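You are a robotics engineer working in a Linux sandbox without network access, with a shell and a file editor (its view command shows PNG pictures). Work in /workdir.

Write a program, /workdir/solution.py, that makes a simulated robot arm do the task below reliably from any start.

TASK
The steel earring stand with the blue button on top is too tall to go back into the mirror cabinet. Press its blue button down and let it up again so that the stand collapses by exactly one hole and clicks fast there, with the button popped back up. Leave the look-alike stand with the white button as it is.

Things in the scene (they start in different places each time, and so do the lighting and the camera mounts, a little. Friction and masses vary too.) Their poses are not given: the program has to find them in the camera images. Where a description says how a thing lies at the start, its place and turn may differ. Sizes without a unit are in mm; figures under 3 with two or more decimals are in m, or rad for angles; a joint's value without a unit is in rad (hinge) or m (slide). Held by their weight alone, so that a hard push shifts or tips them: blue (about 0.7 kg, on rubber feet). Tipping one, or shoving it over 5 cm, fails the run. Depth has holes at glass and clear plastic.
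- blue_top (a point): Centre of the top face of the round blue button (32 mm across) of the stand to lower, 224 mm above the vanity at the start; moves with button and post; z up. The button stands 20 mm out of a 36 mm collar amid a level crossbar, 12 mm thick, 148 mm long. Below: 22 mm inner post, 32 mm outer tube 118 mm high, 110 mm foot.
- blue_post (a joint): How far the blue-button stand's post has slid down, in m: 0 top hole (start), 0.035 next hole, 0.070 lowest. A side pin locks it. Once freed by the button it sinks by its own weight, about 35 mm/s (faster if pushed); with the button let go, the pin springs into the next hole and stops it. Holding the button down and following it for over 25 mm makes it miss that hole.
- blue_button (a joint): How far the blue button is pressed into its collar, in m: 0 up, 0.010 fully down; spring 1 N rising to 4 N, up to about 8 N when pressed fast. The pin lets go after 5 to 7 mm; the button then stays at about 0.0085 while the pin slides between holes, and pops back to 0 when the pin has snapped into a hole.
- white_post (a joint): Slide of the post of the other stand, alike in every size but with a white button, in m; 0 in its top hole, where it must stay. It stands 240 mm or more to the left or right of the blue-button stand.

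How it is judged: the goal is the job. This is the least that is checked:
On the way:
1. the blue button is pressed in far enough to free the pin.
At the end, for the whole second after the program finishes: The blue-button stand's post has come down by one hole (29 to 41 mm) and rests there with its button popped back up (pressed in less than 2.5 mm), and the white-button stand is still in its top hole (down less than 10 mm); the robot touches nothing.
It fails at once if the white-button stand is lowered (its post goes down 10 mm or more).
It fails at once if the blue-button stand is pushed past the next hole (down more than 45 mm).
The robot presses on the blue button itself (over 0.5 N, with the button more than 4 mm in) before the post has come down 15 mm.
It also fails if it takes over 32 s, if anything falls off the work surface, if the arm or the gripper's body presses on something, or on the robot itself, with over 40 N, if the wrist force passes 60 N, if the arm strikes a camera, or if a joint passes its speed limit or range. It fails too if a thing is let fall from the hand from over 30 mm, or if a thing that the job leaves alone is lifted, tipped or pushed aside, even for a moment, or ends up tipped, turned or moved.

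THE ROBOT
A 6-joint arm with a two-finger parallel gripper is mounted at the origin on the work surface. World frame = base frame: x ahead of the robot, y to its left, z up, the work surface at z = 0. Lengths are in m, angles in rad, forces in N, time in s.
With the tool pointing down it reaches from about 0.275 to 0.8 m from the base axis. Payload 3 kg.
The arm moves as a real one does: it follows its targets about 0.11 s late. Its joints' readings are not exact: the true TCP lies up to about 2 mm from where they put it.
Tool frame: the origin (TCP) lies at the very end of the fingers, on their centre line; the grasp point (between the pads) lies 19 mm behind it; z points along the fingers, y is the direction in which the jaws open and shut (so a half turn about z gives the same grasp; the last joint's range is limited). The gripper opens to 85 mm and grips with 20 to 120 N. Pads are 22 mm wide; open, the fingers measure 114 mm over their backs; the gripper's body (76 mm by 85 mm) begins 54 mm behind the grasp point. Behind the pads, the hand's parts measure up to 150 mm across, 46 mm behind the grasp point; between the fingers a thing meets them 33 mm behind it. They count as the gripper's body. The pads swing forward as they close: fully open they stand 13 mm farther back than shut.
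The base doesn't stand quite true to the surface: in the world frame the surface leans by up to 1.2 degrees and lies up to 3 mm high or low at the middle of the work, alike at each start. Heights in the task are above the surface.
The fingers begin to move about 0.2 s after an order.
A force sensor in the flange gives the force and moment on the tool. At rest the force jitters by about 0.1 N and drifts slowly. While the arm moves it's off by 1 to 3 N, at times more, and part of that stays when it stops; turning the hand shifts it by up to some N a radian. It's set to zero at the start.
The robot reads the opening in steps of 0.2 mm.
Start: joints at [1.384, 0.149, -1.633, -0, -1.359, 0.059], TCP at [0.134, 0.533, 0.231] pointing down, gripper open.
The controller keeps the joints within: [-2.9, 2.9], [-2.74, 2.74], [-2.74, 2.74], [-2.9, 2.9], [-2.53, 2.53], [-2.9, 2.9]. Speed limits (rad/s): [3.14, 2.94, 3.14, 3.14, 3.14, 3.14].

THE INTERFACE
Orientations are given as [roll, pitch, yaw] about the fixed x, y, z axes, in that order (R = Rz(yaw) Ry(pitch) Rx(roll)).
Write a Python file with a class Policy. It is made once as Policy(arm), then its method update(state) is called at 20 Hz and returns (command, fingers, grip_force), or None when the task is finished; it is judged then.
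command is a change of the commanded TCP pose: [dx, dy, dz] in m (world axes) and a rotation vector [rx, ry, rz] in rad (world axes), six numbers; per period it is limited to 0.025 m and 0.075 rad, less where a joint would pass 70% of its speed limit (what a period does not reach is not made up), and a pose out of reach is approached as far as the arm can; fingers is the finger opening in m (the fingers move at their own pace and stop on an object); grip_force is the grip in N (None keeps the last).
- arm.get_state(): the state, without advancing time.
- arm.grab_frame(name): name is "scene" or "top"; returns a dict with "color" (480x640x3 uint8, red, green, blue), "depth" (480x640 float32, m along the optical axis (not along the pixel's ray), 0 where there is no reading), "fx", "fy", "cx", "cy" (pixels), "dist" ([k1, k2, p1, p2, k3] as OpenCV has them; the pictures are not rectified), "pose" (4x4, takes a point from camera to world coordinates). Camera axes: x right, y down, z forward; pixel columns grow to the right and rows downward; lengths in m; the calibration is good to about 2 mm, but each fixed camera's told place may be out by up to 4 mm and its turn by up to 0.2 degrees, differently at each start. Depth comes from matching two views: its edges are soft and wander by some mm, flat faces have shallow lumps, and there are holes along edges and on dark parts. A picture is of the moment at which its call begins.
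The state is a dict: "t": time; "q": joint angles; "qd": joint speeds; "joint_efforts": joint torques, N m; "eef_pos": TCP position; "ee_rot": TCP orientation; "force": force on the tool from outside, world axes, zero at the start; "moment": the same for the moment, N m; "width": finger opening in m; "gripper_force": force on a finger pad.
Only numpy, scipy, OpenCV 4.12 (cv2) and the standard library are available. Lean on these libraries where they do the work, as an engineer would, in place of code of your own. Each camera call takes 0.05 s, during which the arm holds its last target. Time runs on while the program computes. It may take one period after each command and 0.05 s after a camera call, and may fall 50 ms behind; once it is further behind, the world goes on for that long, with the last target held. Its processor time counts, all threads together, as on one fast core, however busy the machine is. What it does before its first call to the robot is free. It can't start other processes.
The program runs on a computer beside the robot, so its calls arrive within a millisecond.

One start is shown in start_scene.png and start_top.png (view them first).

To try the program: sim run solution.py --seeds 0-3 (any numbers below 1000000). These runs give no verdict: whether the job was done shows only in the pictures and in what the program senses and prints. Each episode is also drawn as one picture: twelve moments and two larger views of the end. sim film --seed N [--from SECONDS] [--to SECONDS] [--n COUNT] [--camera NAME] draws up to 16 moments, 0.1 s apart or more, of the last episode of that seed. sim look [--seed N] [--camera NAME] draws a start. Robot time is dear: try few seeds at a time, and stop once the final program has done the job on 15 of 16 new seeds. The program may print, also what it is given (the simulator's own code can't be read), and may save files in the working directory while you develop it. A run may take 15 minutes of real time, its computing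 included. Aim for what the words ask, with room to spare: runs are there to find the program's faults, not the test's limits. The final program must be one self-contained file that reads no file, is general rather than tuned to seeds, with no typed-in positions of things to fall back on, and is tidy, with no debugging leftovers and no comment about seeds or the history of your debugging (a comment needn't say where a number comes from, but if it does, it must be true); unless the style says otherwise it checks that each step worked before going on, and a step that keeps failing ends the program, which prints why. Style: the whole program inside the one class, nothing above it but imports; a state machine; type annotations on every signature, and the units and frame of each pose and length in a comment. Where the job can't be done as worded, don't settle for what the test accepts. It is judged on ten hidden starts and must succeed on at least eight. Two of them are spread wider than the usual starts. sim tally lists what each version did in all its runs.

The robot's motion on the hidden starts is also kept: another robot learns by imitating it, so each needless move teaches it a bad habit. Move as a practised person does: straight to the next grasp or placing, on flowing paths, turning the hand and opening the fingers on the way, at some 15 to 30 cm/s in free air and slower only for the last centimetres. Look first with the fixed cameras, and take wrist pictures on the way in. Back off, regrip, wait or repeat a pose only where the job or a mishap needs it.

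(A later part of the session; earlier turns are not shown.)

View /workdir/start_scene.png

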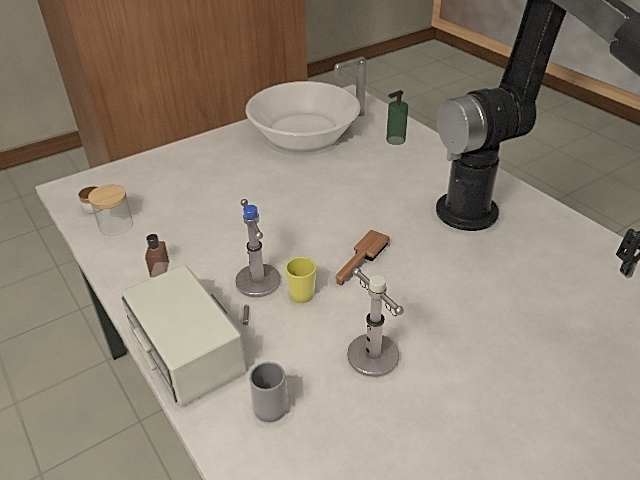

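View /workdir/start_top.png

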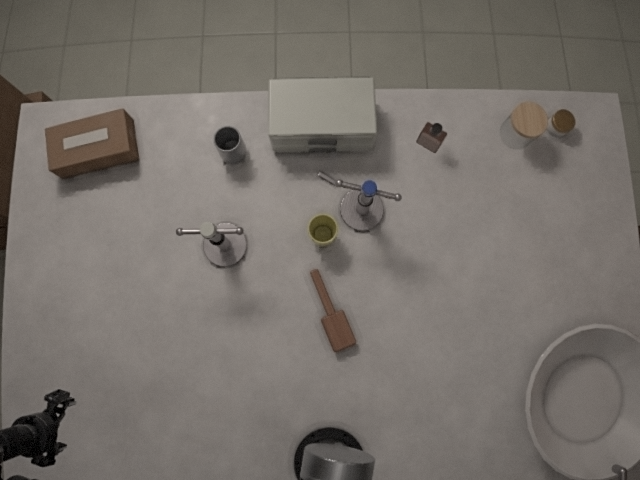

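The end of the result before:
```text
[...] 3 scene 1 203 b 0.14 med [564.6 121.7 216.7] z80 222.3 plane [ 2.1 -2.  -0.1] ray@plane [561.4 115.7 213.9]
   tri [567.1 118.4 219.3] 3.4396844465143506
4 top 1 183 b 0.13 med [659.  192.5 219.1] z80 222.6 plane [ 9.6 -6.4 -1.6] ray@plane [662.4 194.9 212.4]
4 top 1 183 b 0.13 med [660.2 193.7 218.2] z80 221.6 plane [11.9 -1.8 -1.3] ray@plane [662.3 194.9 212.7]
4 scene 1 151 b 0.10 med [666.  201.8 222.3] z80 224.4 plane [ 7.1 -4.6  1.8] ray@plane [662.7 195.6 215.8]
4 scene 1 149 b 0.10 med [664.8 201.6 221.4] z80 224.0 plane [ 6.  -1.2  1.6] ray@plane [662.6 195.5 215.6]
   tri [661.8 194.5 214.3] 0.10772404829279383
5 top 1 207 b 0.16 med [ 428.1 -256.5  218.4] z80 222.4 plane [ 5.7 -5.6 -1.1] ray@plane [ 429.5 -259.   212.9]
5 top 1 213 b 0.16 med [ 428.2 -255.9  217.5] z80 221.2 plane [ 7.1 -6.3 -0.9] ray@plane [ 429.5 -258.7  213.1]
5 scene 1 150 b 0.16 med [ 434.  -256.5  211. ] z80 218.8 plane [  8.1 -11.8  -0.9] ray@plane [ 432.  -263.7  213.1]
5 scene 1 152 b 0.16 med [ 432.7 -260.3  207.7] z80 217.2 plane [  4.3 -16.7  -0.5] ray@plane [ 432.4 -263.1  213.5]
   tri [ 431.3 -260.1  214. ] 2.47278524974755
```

```bash
cd /workdir; cat > solution.py <<'E'
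from typing import Any, Callable, Optional

import cv2
import numpy as np
from scipy.interpolate import BPoly


class Policy:
    """Lowers the blue-button stand by one hole with one short press of the shut fingers.

    LOCATE -> REACH -> PRESS -> LIFT -> VERIFY -> DONE; a step that keeps failing leads to FAILED.
    Points are [x, y, z] in m in the world frame; lengths are in m, times in s, forces in N.
    The hand keeps its starting orientation (pointing down): the button is round.
    """

    PERIOD = 0.05            # s
    UP = np.array([0.0, 0.0, 1.0])  # unit vector, world frame

    # The stand.
    TOP_HEIGHT = 0.224       # m, button's top face above the surface at the start
    BUTTON_HEIGHT = 0.020    # m, how far the button stands out of its collar
    BUTTON_DIAMETER = 0.032  # m
    HOLE_PITCH = 0.035       # m, from one hole to the next
    SINK_TIME = 1.0          # s, for the freed post to reach the next hole

    # Vision.
    MIN_BLUENESS = 0.05      # (blue - red) / brightness
    HEIGHT_GATE = 0.035      # m, how far a blob may be from the expected height
    VIEW_AGREEMENT = 0.025   # m, largest distance between the two cameras' estimates
    DROP_TOLERANCE = 0.005   # m, on the measured descent of the button's top face

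    # Motion.
    CRUISE_SPEED = 0.28      # m/s
    PRESS_SPEED = 0.035      # m/s
    ACCELERATION = 0.5       # m/s^2
    CRUISE_CLEARANCE = 0.085  # m, TCP above the button's top while crossing the vanity
    HOVER = 0.022            # m, TCP above the button's top where the press begins
    LIFT_CLEARANCE = 0.040   # m, TCP above the button's starting height after the press
    BASE_CLEARANCE = 0.36    # m, least distance of the path's middle from the base axis
    MAX_OFF_CENTRE = 0.006   # m, horizontal tracking error allowed at the hover point
    SHUT_WIDTH = 0.005       # m, finger opening that counts as shut
    GRIP_FORCE = 20.0        # N

    # Pressing.
    TOUCH_FORCE = 1.5        # N, rise that marks the touch
    MAX_FORCE = 25.0         # N, the hand gives way above this
    STROKE = 0.013           # m, below the touch: the button's full travel and a little more
    MAX_DEPTH = 0.022        # m, below the seen top: too little to miss the next hole

    MAX_LOOKS = 5
    MAX_PRESSES = 3
    TIMEOUT = 3.0            # s, longest wait for the arm or the post to settle

    def __init__(self, arm: Any) -> None:
        self.arm = arm
        self.steps: dict[str, Callable[[dict], None]] = {
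            "LOCATE": self.locate, "REACH": self.reach, "PRESS": self.press,
            "LIFT": self.lift, "VERIFY": self.verify,
        }
        state = arm.get_state()
        self.phase = "LOCATE"
        self.phase_start = float(state["t"])       # s
        self.target = np.array(state["eef_pos"])   # m, world: commanded TCP position
        self.fingers = float(state["width"])       # m, commanded opening
        self.top = np.zeros(3)                     # m, world: button's top centre at the start
        self.scene_axis = np.zeros(3)              # m, world: the same as the scene camera saw it
        self.scene_span = np.zeros(2)              # m, world z: button's [lower, upper] end at the start
        self.waypoints: list[np.ndarray] = []      # m, world: one TCP target per period
        self.free_forces: list[float] = []         # N, world z: readings before the touch
        self.touch_z: Optional[float] = None       # m, world z: TCP when it met the button
        self.release_time = 0.0                    # s
        self.looks = 0
        self.presses = 0

    def update(self, state: dict) -> Optional[tuple[np.ndarray, float, float]]:
        """Runs the current step; the command is [m, rad] in world axes, the opening in m."""
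        previous = self.target.copy()
        self.steps[self.phase](state)
        if self.phase in ("DONE", "FAILED"):
            return None
        if self.waypoints:
            self.target = self.waypoints.pop(0)
        return np.r_[self.target - previous, np.zeros(3)], self.fingers, self.GRIP_FORCE

    def enter(self, phase: str, state: dict) -> None:
        self.phase, self.phase_start = phase, state["t"]

    def fail(self, reason: str) -> None:
        print(f"Stopped in {self.phase}: {reason}.")
        self.phase = "FAILED"

    # States

    def locate(self, state: dict) -> None:
        """Finds the button with both fixed cameras and sets off towards it."""
        self.looks += 1
        frame = self.arm.grab_frame("scene")
        side = self.find_button(frame)
        above = self.find_button(self.arm.grab_frame("top"))
        if side is None or above is None or np.linalg.norm(side - above) > self.VIEW_AGREEMENT:
            if self.looks >= self.MAX_LOOKS:
                self.fail("the two cameras do not both show the blue button in one place")
            return
        self.top = (side + above) / 2
        self.scene_axis = side
        self.scene_span = self.button_span(frame)
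        self.fingers = 0.0
        self.waypoints = self.plan_reach()
        self.enter("REACH", state)

    def reach(self, state: dict) -> None:
        """Follows the path to the hover point and runs on into the press if the hand is ready."""
        if self.waypoints:
            self.phase_start = state["t"]
            return
        off_centre = np.linalg.norm(state["eef_pos"][:2] - self.top[:2])  # m
        if off_centre < self.MAX_OFF_CENTRE and state["width"] < self.SHUT_WIDTH:
            self.presses += 1
            self.free_forces, self.touch_z = [], None
            self.enter("PRESS", state)
            self.press(state)
        elif state["t"] - self.phase_start > self.TIMEOUT:
            self.fail("the hand did not arrive over the button with its fingers shut")

    def press(self, state: dict) -> None:
        """Goes down one stroke beyond the felt touch, then turns straight round."""
        force = state["force"][2]
        rise = force - np.median(self.free_forces[-6:]) if self.free_forces else 0.0
        z = state["eef_pos"][2]
        if self.touch_z is None:
            if rise > self.TOUCH_FORCE and len(self.free_forces) >= 6:
                self.touch_z = z
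            else:
                self.free_forces.append(force)
        floor = self.top[2] - self.MAX_DEPTH  # m, world z
        if self.touch_z is not None:
            floor = max(floor, self.touch_z - self.STROKE)
        if self.target[2] > floor and rise < self.MAX_FORCE:
            self.target = self.target - self.UP * self.PRESS_SPEED * self.PERIOD
            return
        self.release_time = state["t"]
        self.waypoints = self.pace(np.array([self.target, self.top + self.UP * self.LIFT_CLEARANCE]), 0.0)
        self.enter("LIFT", state)

    def lift(self, state: dict) -> None:
        """Lets the button go and clears it while the post sinks."""
        if self.waypoints or state["t"] - self.release_time < self.SINK_TIME:
            return
        if state["eef_pos"][2] > self.top[2] + self.HOVER:
            self.enter("VERIFY", state)
        elif state["t"] - self.phase_start > self.TIMEOUT:
            self.fail("the hand did not rise clear of the button")

    def verify(self, state: dict) -> None:
        span = self.button_span(self.arm.grab_frame("scene"))
        print(state["t"], self.scene_span - span)
        if state["t"] - self.phase_start > 0.5:
            self.phase = "DONE"

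    # Paths

    def plan_reach(self) -> list[np.ndarray]:
        """One arc up, over the other things and down onto the hover point (m, world)."""
        start = self.target
        cruise_z = self.top[2] + self.CRUISE_CLEARANCE  # m, world z
        over = np.r_[self.top[:2], cruise_z]
        early = np.r_[start[:2] + 0.15 * (over - start)[:2], cruise_z]
        middle = np.r_[(start + over)[:2] / 2, cruise_z]
        middle[:2] *= max(1.0, self.BASE_CLEARANCE / np.linalg.norm(middle[:2]))
        hover = self.top + self.UP * self.HOVER
        controls = np.array([start, early, middle, over, over, hover])
        return self.pace(BPoly(controls[:, None, :], [0, 1])(np.linspace(0, 1, 300)), self.PRESS_SPEED)

    def pace(self, path: np.ndarray, end_speed: float) -> list[np.ndarray]:
        """Samples a polyline (m, world) once a period, from rest to end_speed (m/s)."""
        arc = np.r_[0.0, np.cumsum(np.linalg.norm(np.diff(path, axis=0), axis=1))]  # m
        s = np.linspace(0.0, arc[-1], 1000)  # m
        speed = np.minimum(self.CRUISE_SPEED, np.sqrt(np.minimum(
            2 * self.ACCELERATION * s, end_speed ** 2 + 2 * self.ACCELERATION * (arc[-1] - s))))
        times = np.r_[0.0, np.cumsum(2 * np.diff(s) / (speed[:-1] + speed[1:]))]
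        ticks = np.linspace(0.0, times[-1], int(np.ceil(times[-1] / self.PERIOD)) + 1)[1:]
        along = np.interp(ticks, times, s)
        return list(np.column_stack([np.interp(along, arc, axis) for axis in path.T]))

    # Vision

    @staticmethod
    def blueness(frame: dict) -> np.ndarray:
        """Per pixel: excess of blue over red, as a share of the brightness."""
        red, green, blue = cv2.split(frame["color"].astype(np.float32))
        return (blue - red) / (red + green + blue + 30.0)

    @staticmethod
    def rays(frame: dict, pixels: np.ndarray) -> np.ndarray:
        """Rays through [column, row] pixels in world axes, each 1 m long along the optical axis."""
        matrix = np.array([[frame["fx"], 0, frame["cx"]], [0, frame["fy"], frame["cy"]], [0, 0, 1]])
        xy = cv2.undistortPoints(pixels.astype(float).reshape(-1, 1, 2), matrix, np.asarray(frame["dist"]))
        return np.c_[xy.reshape(-1, 2), np.ones(len(pixels))] @ frame["pose"][:3, :3].T

    def find_button(self, frame: dict) -> Optional[np.ndarray]:
        """Centre of the button's top face (m, world): the largest button-sized blue blob at its height."""
        mask = (self.blueness(frame) > self.MIN_BLUENESS).astype(np.uint8)
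        _, labels, stats, _ = cv2.connectedComponentsWithStats(mask)
        origin = frame["pose"][:3, 3]
        for label in 1 + np.argsort(-stats[1:, cv2.CC_STAT_AREA])[:10]:
            rows, columns = np.nonzero(labels == label)
            depth = frame["depth"][rows, columns]
            valid = depth > 0
            if valid.sum() < 20:
                continue
            rays = self.rays(frame, np.c_[columns, rows])
            top_z = np.percentile(origin[2] + rays[valid, 2] * depth[valid], 80)  # m, world z
            size = np.sqrt(len(rows)) * np.median(depth[valid]) / frame["fx"]  # m
            if abs(top_z - self.TOP_HEIGHT) < self.HEIGHT_GATE and 0.5 < size / self.BUTTON_DIAMETER < 1.5:
                # The mean ray passes through the middle of the button's body.
                ray = rays.mean(axis=0)
                middle = origin + ray * (top_z - self.BUTTON_HEIGHT / 2 - origin[2]) / ray[2]
                return np.r_[middle[:2], top_z]
        return None

    def button_span(self, frame: dict) -> np.ndarray:
        return np.zeros(2)
E
cat > tail.txt <<'E'


_P = Policy
class Policy(_P):
    def __init__(s, arm):
        s.log=[]; s.fr=[]
        class A:
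            def get_state(_): return arm.get_state()
            def grab_frame(_, n):
                f=arm.grab_frame(n); s.fr.append((s.now,n,f)); return f
        s.now=0
        super().__init__(A())
    def update(s, st):
        import pickle,os
        s.now=st['t']
        r=super().update(st)
        if EXTRA and s.phase=='LIFT' and len(s.log)%3==0 and not s.waypoints: s.arm.grab_frame('scene')
        s.log.append((s.phase,st,s.target.copy(),s.touch_z))
        if r is None:
            n=len(os.listdir('logs')); print('log',n,'top',s.top,'touch',s.touch_z,'t',st['t'])
            pickle.dump((s.log,s.fr,s.top,s.scene_axis),open('logs/%d.pkl'%n,'wb'))
        return r
EXTRA=True
E
mkdir -p logs; cat solution.py tail.txt > dev.py; sim run dev.py --seeds 0-2
cat > l.py <<'E'
import pickle,sys,numpy as np
np.set_printoptions(precision=1,suppress=True,linewidth=160)
for n in sys.argv[1:]:
    log,fr,top,ax=pickle.load(open(f'logs/{n}.pkl','rb'));print('---',n)
    i=[l[0] for l in log].index('PRESS')
    for p,st,tg,tz in log[i-8:i+42]: print(p,'%.2f'%st['t'],(tg-top)*1e3,(st['eef_pos']-top)*1e3,st['force'],'%.1f'%(st['width']*1e3),tz is not None)
E
python3 l.py 0 1 2; ls pics
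```

```text
seed 0: ran (6.95 s)
  peaks (forces smoothed over 0.04 s; joint_speed as a share of its limit): {'wrist_N': 4.69, 'joint_speed': 0.18}
  printed:
    5.1 [0. 0.]
    5.2 [0. 0.]
    5.3 [0. 0.]
    5.4 [0. 0.]
    5.5 [0. 0.]
    5.6 [0. 0.]
    log 0 top [0.56610299 0.11588292 0.22276708] touch 0.22090015037827507 t 5.6
seed 1: ran (7.55 s)
  peaks (forces smoothed over 0.04 s; joint_speed as a share of its limit): {'wrist_N': 4.8, 'joint_speed': 0.21}
  printed:
    5.7 [0. 0.]
    5.8 [0. 0.]
    5.9 [0. 0.]
    6.0 [0. 0.]
    6.1 [0. 0.]
    6.2 [0. 0.]
    log 1 top [ 0.65389131 -0.16339376  0.21423616] touch 0.22158028154563197 t 6.2
seed 2: ran (6.6 s)
  peaks (forces smoothed over 0.04 s; joint_speed as a share of its limit): {'wrist_N': 4.47, 'joint_speed': 0.17}
  printed:
    4.75 [0. 0.]
    4.85 [0. 0.]
    4.95 [0. 0.]
    5.05 [0. 0.]
    5.15 [0. 0.]
    5.25 [0. 0.]
    log 2 top [0.58345604 0.20223246 0.21805541] touch 0.21987239464483205 t 5.25
seed 0 drawn, picture: /workdir/pics/film_9_0.png
seed 1 drawn, picture: /workdir/pics/film_9_1.png
seed 2 drawn, picture: /workdir/pics/film_9_2.png
3 run
--- 0
REACH 2.55 [-8.6  8.3 60.1] [-39.2  31.   75.9] [-0.1 -0.  -0.1] 0.0 False
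REACH 2.60 [-3.8  3.7 53.1] [-30.   22.4  72.9] [-0.5 -0.6 -0.4] 0.0 False
REACH 2.65 [-1.4  1.3 45.5] [-21.7  14.6  68.8] [ 0.2 -0.2 -0.1] 0.0 False
REACH 2.70 [-0.4  0.4 38.5] [-14.8   8.2  63.3] [-0.1  0.1 -0.6] 0.0 False
REACH 2.75 [-0.1  0.1 32.6] [-9.2  3.7 56.4] [-0.5 -0.3 -1.1] 0.0 False
REACH 2.80 [-0.   0.  27.9] [-4.   1.4 50.3] [ 0.8 -0.8 -1. ] 0.0 False
REACH 2.85 [-0.   0.  24.3] [-0.6  0.6 44.5] [ 0.3 -1.   0.2] 0.0 False
REACH 2.90 [ 0.  0. 22.] [ 0.6  0.3 38.3] [ 0.8 -0.2 -0. ] 0.0 False
PRESS 2.95 [ 0.   0.  20.2] [ 0.4  0.2 32.6] [0.  0.5 0.3] 0.0 False
PRESS 3.00 [ 0.   0.  18.5] [ 0.   0.1 27.9] [-0.4 -0.5 -0.9] 0.0 False
PRESS 3.05 [ 0.   0.  16.7] [-0.2  0.  24.6] [ 0.8  0.1 -0.7] 0.0 False
PRESS 3.10 [ 0.  0. 15.] [-0.1  0.1 22.3] [ 0.2  0.6 -0.2] 0.0 False
PRESS 3.15 [ 0.   0.  13.2] [ 0.   0.1 20.4] [-0.2 -0.4 -0.8] 0.0 False
PRESS 3.20 [ 0.   0.  11.5] [ 0.2  0.1 18.6] [-0.6 -0.2  0. ] 0.0 False
PRESS 3.25 [0.  0.  9.7] [ 0.3  0.2 16.7] [-0.1 -0.1  0.7] 0.0 False
PRESS 3.30 [0. 0. 8.] [ 0.2  0.2 14.7] [-0.6  0.3 -0.4] 0.0 False
PRESS 3.35 [0.  0.  6.2] [ 0.2  0.1 12.7] [-0.6 -0.4  0.3] 0.0 False
PRESS 3.40 [0.  0.  4.5] [ 0.2  0.1 10.8] [-1.   0.2  0.3] 0.0 False
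PRESS 3.45 [0.  0.  2.7] [0.1 0.1 8.9] [-1.   0.3  0.5] 0.0 False
PRESS 3.50 [0. 0. 1.] [0.1 0.1 7. ] [-0.7  1.1  0. ] 0.0 False
PRESS 3.55 [ 0.   0.  -0.8] [0.1 0.1 5.2] [-0.7  0.5 -0.4] 0.0 False
PRESS 3.60 [ 0.   0.  -2.5] [0.1 0.1 3.4] [-0.8  0.  -0.9] 0.0 False
PRESS 3.65 [ 0.   0.  -4.3] [0.1 0.1 1.6] [-0.5  0.2 -0.6] 0.0 False
PRESS 3.70 [ 0.  0. -6.] [ 0.1  0.1 -0.1] [-0.4  0.3 -0.3] 0.0 False
PRESS 3.75 [ 0.   0.  -7.8] [ 0.1  0.1 -1.9] [-0.4  0.4  1.6] 0.0 True
PRESS 3.80 [ 0.   0.  -9.5] [ 0.2  0.1 -3.4] [-0.7 -0.6  4.4] 0.0 True
PRESS 3.85 [  0.    0.  -11.3] [ 0.3  0.2 -4.9] [-1.3 -0.9  5.5] 0.0 True
PRESS 3.90 [  0.   0. -13.] [ 0.3  0.2 -6.5] [-1.1 -0.4  3.1] -0.0 True
PRESS 3.95 [  0.    0.  -14.8] [ 0.2  0.1 -8.5] [-1.3  0.5  1.4] -0.0 True
PRESS 4.00 [  0.    0.  -16.5] [  0.1   0.1 -10.6] [-1.3  1.3  0.8] -0.0 True
LIFT 4.05 [  0.    0.  -15.9] [  0.    0.1 -12.7] [-0.4  0.7 -0.4] -0.0 True
LIFT 4.10 [  0.    0.  -14.2] [ -0.    0.1 -14.5] [-0.3  0.  -0.5] 0.0 True
LIFT 4.15 [  0.    0.  -11.3] [ -0.2   0.  -15.6] [-0.3  0.7 -0.4] 0.0 True
LIFT 4.20 [ 0.   0.  -7.3] [ -0.2   0.  -15.7] [-0.1  0.8  0.4] 0.0 True
LIFT 4.25 [ 0.   0.  -2.1] [ -0.2   0.  -15.7] [0.2 0.6 0.2] 0.0 True
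LIFT 4.30 [0.  0.  4.3] [ -0.8  -0.1 -15.6] [ 0.4  0.5 -1.4] 0.0 True
LIFT 4.35 [ 0.   0.  11.7] [ -2.1  -0.4 -13.8] [-0.8 -0.6 -2.5] 0.0 True
LIFT 4.40 [ 0.   0.  19.2] [-2.6 -0.6 -9.5] [-1.1  0.3 -2. ] 0.0 True
LIFT 4.45 [ 0.   0.  25.6] [-2.2 -0.5 -2.5] [ 0.   0.2 -2.1] 0.0 True
LIFT 4.50 [ 0.   0.  30.8] [-1.3 -0.2  6.2] [-0.3 -0.2 -1.2] 0.0 True
LIFT 4.55 [ 0.   0.  34.8] [-0.4 -0.  15.2] [ 0.2  0.9 -0.9] 0.0 True
LIFT 4.60 [ 0.   0.  37.7] [ 0.1  0.1 23.2] [-0.   0.6  0. ] 0.0 True
LIFT 4.65 [ 0.   0.  39.4] [ 0.5  0.2 29.7] [-0.   0.  -0.5] 0.0 True
LIFT 4.70 [ 0.  0. 40.] [ 0.5  0.2 34.4] [-0.5  0.3  0.7] 0.0 True
LIFT 4.75 [ 0.  0. 40.] [ 0.5  0.2 37.5] [-0.3 -0.6 -0.3] 0.0 True
LIFT 4.85 [ 0.  0. 40.] [ 0.2  0.2 39.9] [-0.3 -0.3 -0.8] 0.0 True
LIFT 4.90 [ 0.  0. 40.] [ 0.1  0.1 40. ] [-0.4  0.2 -1.1] 0.0 True
LIFT 4.95 [ 0.  0. 40.] [-0.   0.1 40. ] [-0.3  0.4 -1.2] 0.0 True
VERIFY 5.05 [ 0.  0. 40.] [-0.1  0.1 40. ] [-0.7  0.2 -0.9] 0.0 True
VERIFY 5.10 [ 0.  0. 40.] [-0.1  0.1 40. ] [-0.5  0.1 -1.1] 0.0 True
--- 1
REACH 3.45 [-9.1 12.2 59. ] [-33.9  42.3  74.7] [0.3 1.  0.9] 0.0 False
REACH 3.50 [-4.5  6.1 52.9] [-26.1  31.9  71.9] [ 0.4  0.9 -0.7] 0.0 False
REACH 3.55 [-1.7  2.3 45.8] [-19.1  22.5  68.1] [1.1 0.9 0.2] 0.0 False
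REACH 3.60 [-0.5  0.7 38.8] [-14.1  14.5  63.3] [ 1.2 -0.7 -0.4] 0.0 False
REACH 3.65 [-0.1  0.2 32.8] [-10.9   8.5  57.1] [-0.2  0.1  0. ] 0.0 False
REACH 3.70 [-0.  0. 28.] [-7.9  4.3 49.9] [ 0.3 -0.3 -0.9] 0.0 False
REACH 3.75 [-0.   0.  24.4] [-4.5  1.7 43.5] [ 1.3  0.5 -0.9] 0.0 False
REACH 3.80 [ 0.  0. 22.] [-1.4  0.4 38.9] [1.  0.7 0. ] 0.0 False
PRESS 3.85 [ 0.   0.  20.2] [-0.   0.  34.6] [0.9 0.6 0.2] 0.0 False
PRESS 3.90 [ 0.   0.  18.5] [ 0.1 -0.  30.3] [-0.3  0.5  0.5] 0.0 False
PRESS 3.95 [ 0.   0.  16.7] [-0.1  0.  26.7] [-0.2  0.3 -0.5] 0.0 False
PRESS 4.00 [ 0.  0. 15.] [-0.2  0.  23.8] [-0.2  0.8 -0.6] 0.0 False
PRESS 4.05 [ 0.   0.  13.2] [-0.2  0.  21.5] [-0.  1. -0.] 0.0 False
PRESS 4.10 [ 0.   0.  11.5] [-0.   0.  19.3] [ 0.2  1.  -0.8] 0.0 False
PRESS 4.15 [0.  0.  9.7] [ 0.   0.  17.2] [0.4 0.6 0.4] 0.0 False
PRESS 4.20 [0. 0. 8.] [ 0.1 -0.  15.1] [ 0.1 -0.3  0.2] 0.0 False
PRESS 4.25 [0.  0.  6.2] [ 0.1 -0.  13. ] [-0.1  0.2  0.1] 0.0 False
PRESS 4.30 [0.  0.  4.5] [ 0.  0. 11.] [-0.1  0.9  0.4] 0.0 False
PRESS 4.35 [0.  0.  2.7] [0.  0.  9.1] [-0.8  1.1  0. ] 0.0 False
PRESS 4.40 [0. 0. 1.] [ 0.1 -0.   7.3] [-0.2  0.8  4.5] 0.0 True
PRESS 4.45 [ 0.   0.  -0.8] [ 0.2 -0.   5.9] [-0.6  0.2  5.1] 0.0 True
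PRESS 4.50 [ 0.   0.  -2.5] [ 0.2 -0.   4.3] [-0.1  0.2  5.1] 0.0 True
PRESS 4.55 [ 0.   0.  -4.3] [ 0.2 -0.   2.4] [0.  0.8 2.2] -0.0 True
PRESS 4.60 [ 0.  0. -6.] [ 0.1 -0.   0.2] [ 0.1 -0.3  1.7] -0.0 True
LIFT 4.65 [ 0.   0.  -5.5] [-0.  0. -2.] [ 0.3 -0.2  0.6] 0.0 True
LIFT 4.70 [ 0.   0.  -3.8] [-0.1  0.  -4. ] [-0.   0.2 -0.4] 0.0 True
LIFT 4.75 [ 0.   0.  -1.1] [-0.3  0.1 -5.2] [0.6 1.  0. ] 0.0 True
LIFT 4.80 [0.  0.  2.7] [-0.3  0.1 -5.3] [0.7 1.1 1. ] 0.0 True
LIFT 4.85 [0.  0.  7.6] [-0.3  0.1 -5.3] [0.7 0.8 0.8] 0.0 True
LIFT 4.90 [ 0.   0.  13.6] [-0.7  0.1 -5.2] [0.3 0.8 0. ] 0.0 True
LIFT 4.95 [ 0.   0.  20.4] [-1.7  0.4 -3.4] [ 0.3 -0.3 -1.4] 0.0 True
LIFT 5.00 [ 0.   0.  26.4] [-2.3  0.5  0.4] [-0.7 -0.1 -0.6] 0.0 True
LIFT 5.05 [ 0.   0.  31.3] [-2.   0.4  6.1] [-0.7  0.6 -1. ] 0.0 True
LIFT 5.10 [ 0.   0.  35.1] [-1.2  0.3 13.4] [ 1.1  1.3 -0.4] 0.0 True
LIFT 5.15 [ 0.   0.  37.8] [-0.5  0.1 21. ] [0.2 0.4 0.6] 0.0 True
LIFT 5.20 [ 0.   0.  39.5] [ 0.   0.  27.8] [0.6 0.9 0.3] 0.0 True
LIFT 5.25 [ 0.  0. 40.] [ 0.3 -0.1 33.1] [-0.1  1.  -0.3] 0.0 True
LIFT 5.30 [ 0.  0. 40.] [ 0.4 -0.1 36.7] [-0.2  0.1  0.6] 0.0 True
LIFT 5.35 [ 0.  0. 40.] [ 0.3 -0.1 38.8] [ 0.2 -0.2  0.2] 0.0 True
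LIFT 5.45 [ 0.  0. 40.] [ 0.1 -0.  39.8] [-0.1 -0.2  0.1] 0.0 True
LIFT 5.50 [ 0.  0. 40.] [-0.   0.  39.8] [ 0.2 -0.2  0.1] 0.0 True
LIFT 5.55 [ 0.  0. 40.] [-0.1  0.  39.8] [0.2 0.1 0.1] 0.0 True
VERIFY 5.65 [ 0.  0. 40.] [-0.2  0.  39.8] [-0.2  0.2 -0.1] 0.0 True
VERIFY 5.70 [ 0.  0. 40.] [-0.2  0.1 39.8] [0.1 0.1 0.1] 0.0 True
VERIFY 5.80 [ 0.  0. 40.] [-0.2  0.1 39.8] [-0.   0.1  0.3] 0.0 True
VERIFY 5.90 [ 0.  0. 40.] [-0.2  0.1 39.8] [-0.   0.1  0.3] 0.0 True
VERIFY 6.00 [ 0.  0. 40.] [-0.2  0.1 39.8] [-0.6 -0.1  0.1] 0.0 True
VERIFY 6.10 [ 0.  0. 40.] [ 0.1 -0.  40.4] [0.2 0.5 0.2] 0.0 True
DONE 6.20 [ 0.  0. 40.] [ 0.2 -0.  41.1] [-0.5  0.8 -0. ] 0.0 True
--- 2
REACH 2.35 [-9.9  7.3 61.1] [-41.   28.2  78.9] [0.3 0.2 0.3] 0.0 False
REACH 2.40 [-4.5  3.3 54. ] [-31.3  20.2  76. ] [0.1 0.1 1.1] 0.0 False
REACH 2.45 [-1.6  1.2 46.2] [-22.9  12.8  71.9] [ 0.1 -0.5  0.3] 0.0 False
REACH 2.50 [-0.5  0.3 39. ] [-15.1   7.   66.3] [ 0.3 -1.3  0.4] 0.0 False
REACH 2.55 [-0.1  0.1 32.9] [-8.7  3.1 59.1] [-0.8 -1.3 -0.1] 0.0 False
REACH 2.60 [-0.  0. 28.] [-3.3  1.3 52.5] [ 0.9 -1.3  1. ] 0.0 False
REACH 2.65 [-0.   0.  24.4] [ 0.   0.7 46.2] [ 0.7 -0.   0.2] 0.0 False
REACH 2.70 [ 0.  0. 22.] [ 1.   0.5 39.5] [ 0.5 -1.   0.7] 0.0 False
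PRESS 2.75 [ 0.   0.  20.2] [ 0.8  0.4 33.3] [ 0.5  1.1 -0.7] 0.0 False
PRESS 2.80 [ 0.   0.  18.5] [ 0.3  0.2 28.4] [-0.3 -0.3 -0.8] 0.0 False
PRESS 2.85 [ 0.   0.  16.7] [ 0.   0.1 25. ] [-0.7 -0.2 -0.8] 0.0 False
PRESS 2.90 [ 0.  0. 15.] [ 0.   0.1 22.6] [-0.3  0.2 -0.8] 0.0 False
PRESS 2.95 [ 0.   0.  13.2] [ 0.2  0.1 20.6] [-0.1 -0.6 -0.2] 0.0 False
PRESS 3.00 [ 0.   0.  11.5] [ 0.3  0.2 18.8] [ 0.3 -0.8  0.7] 0.0 False
PRESS 3.05 [0.  0.  9.7] [ 0.3  0.2 16.9] [-0.2 -1.2  0.5] 0.0 False
PRESS 3.10 [0. 0. 8.] [ 0.3  0.2 14.9] [ 0.3 -0.5 -0. ] 0.0 False
PRESS 3.15 [0.  0.  6.2] [ 0.3  0.2 12.9] [ 1.1 -0.4  0.7] 0.0 False
PRESS 3.20 [0.  0.  4.5] [ 0.2  0.1 10.9] [-0.1 -0.6  0.5] 0.0 False
PRESS 3.25 [0.  0.  2.7] [0.2 0.1 9. ] [ 0.3 -0.8  0.4] 0.0 False
PRESS 3.30 [0. 0. 1.] [0.2 0.1 7.1] [ 0.4 -0.8  0.7] 0.0 False
PRESS 3.35 [ 0.   0.  -0.8] [0.2 0.1 5.3] [ 1.1 -0.8  0.6] 0.0 False
PRESS 3.40 [ 0.   0.  -2.5] [0.1 0.1 3.5] [ 0.8 -0.2  0.1] 0.0 False
PRESS 3.45 [ 0.   0.  -4.3] [0.2 0.1 1.8] [-0.2 -0.3  3.8] 0.0 True
PRESS 3.50 [ 0.  0. -6.] [0.3 0.2 0.3] [-0.3 -1.8  5.3] 0.0 True
PRESS 3.55 [ 0.   0.  -7.8] [ 0.3  0.2 -1.2] [-0.4 -1.1  5. ] 0.0 True
PRESS 3.60 [ 0.   0.  -9.5] [ 0.3  0.2 -3.1] [-0.1 -0.9  3.6] -0.0 True
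PRESS 3.65 [  0.    0.  -11.3] [ 0.2  0.1 -5.1] [-0.4 -0.6  1.5] -0.0 True
LIFT 3.70 [  0.    0.  -10.6] [ 0.1  0.1 -7.2] [-0.1 -0.3  1.2] -0.0 True
LIFT 3.75 [ 0.   0.  -8.8] [ 0.1  0.1 -9.1] [-0.7  0.1  1. ] 0.0 True
LIFT 3.80 [ 0.   0.  -5.8] [ -0.1   0.  -10.3] [ 0.  -0.1  0.8] 0.0 True
LIFT 3.85 [ 0.   0.  -1.5] [ -0.1   0.  -10.4] [-0.2  0.1  1.6] 0.0 True
LIFT 3.90 [0.  0.  3.9] [ -0.1   0.  -10.4] [-0.2 -0.2  1.2] 0.0 True
LIFT 3.95 [ 0.   0.  10.6] [ -0.8  -0.2 -10.2] [ 0.2 -0.1  0.1] 0.0 True
LIFT 4.00 [ 0.   0.  18.2] [-1.9 -0.7 -8.3] [ 0.7 -0.1 -0.9] 0.0 True
LIFT 4.05 [ 0.   0.  24.8] [-2.4 -0.9 -3.8] [ 1.2 -1.3 -1.5] 0.0 True
LIFT 4.10 [ 0.   0.  30.3] [-2.  -0.7  3.3] [ 0.5 -1.1 -1.4] 0.0 True
LIFT 4.15 [ 0.   0.  34.5] [-1.1 -0.4 11.9] [-0.8 -0.6 -0.9] 0.0 True
LIFT 4.20 [ 0.   0.  37.6] [-0.3 -0.1 20.5] [-0.7  0.6  0.6] 0.0 True
LIFT 4.25 [ 0.   0.  39.4] [ 0.3  0.2 27.8] [ 1.  -0.3  0. ] 0.0 True
LIFT 4.30 [ 0.  0. 40.] [ 0.5  0.3 33.3] [ 0.8 -0.6  0.2] 0.0 True
LIFT 4.40 [ 0.  0. 40.] [ 0.5  0.2 38.9] [1.3 0.  0.5] 0.0 True
LIFT 4.45 [ 0.  0. 40.] [ 0.3  0.2 39.6] [0.9 0.5 0.5] 0.0 True
LIFT 4.50 [ 0.  0. 40.] [ 0.1  0.1 39.8] [0.6 0.9 0.1] 0.0 True
LIFT 4.60 [ 0.  0. 40.] [-0.1  0.  39.8] [0.7 0.4 0.5] 0.0 True
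LIFT 4.65 [ 0.  0. 40.] [-0.1  0.  39.9] [0.9 0.1 0.4] 0.0 True
VERIFY 4.70 [ 0.  0. 40.] [-0.1  0.  39.9] [0.6 0.  0.7] 0.0 True
VERIFY 4.75 [ 0.  0. 40.] [-0.   0.1 40. ] [0.7 0.3 0.3] 0.0 True
VERIFY 4.85 [ 0.  0. 40.] [ 0.   0.1 40.1] [1.2 0.2 0.2] 0.0 True
VERIFY 4.95 [ 0.  0. 40.] [ 0.1  0.1 40.2] [0.9 0.3 0.3] 0.0 True
VERIFY 5.05 [ 0.  0. 40.] [ 0.1  0.1 40.2] [0.8 0.2 0.4] 0.0 True
film_9_0.png
film_9_1.png
film_9_2.png
```

View /workdir/pics/film_9_0.png

```bash
cd /workdir; cat > z.py <<'E'
import pickle,sys,numpy as np,cv2
from solution import Policy as P
R=[]
for n in sys.argv[1:]:
    log,fr,top,ax=pickle.load(open(f'logs/{n}.pkl','rb'))
    fr=[x for x in fr if x[1]=='scene'];f=fr[0][2]
    c=np.linalg.inv(f['pose'])@np.r_[ax-[0,0,.03],1];u,v=int(f['fx']*c[0]/c[2]+f['cx']),int(f['fy']*c[1]/c[2]+f['cy'])
    r=[]
    for t,_,f in fr[:7]+fr[-1:]:
        im=cv2.resize(f['color'][v-40:v+30,u-22:u+22],None,fx=5,fy=5,interpolation=cv2.INTER_NEAREST).copy();cv2.putText(im,'%.2f'%t,(2,20),0,.7,(255,0,0),2);r.append(im)
    r+= [r[0]*0]*(8-len(r));R.append(np.hstack(r))
cv2.imwrite('a.png',np.vstack(R)[...,::-1])
E
python3 z.py 0 1 2
```

View /workdir/a.png

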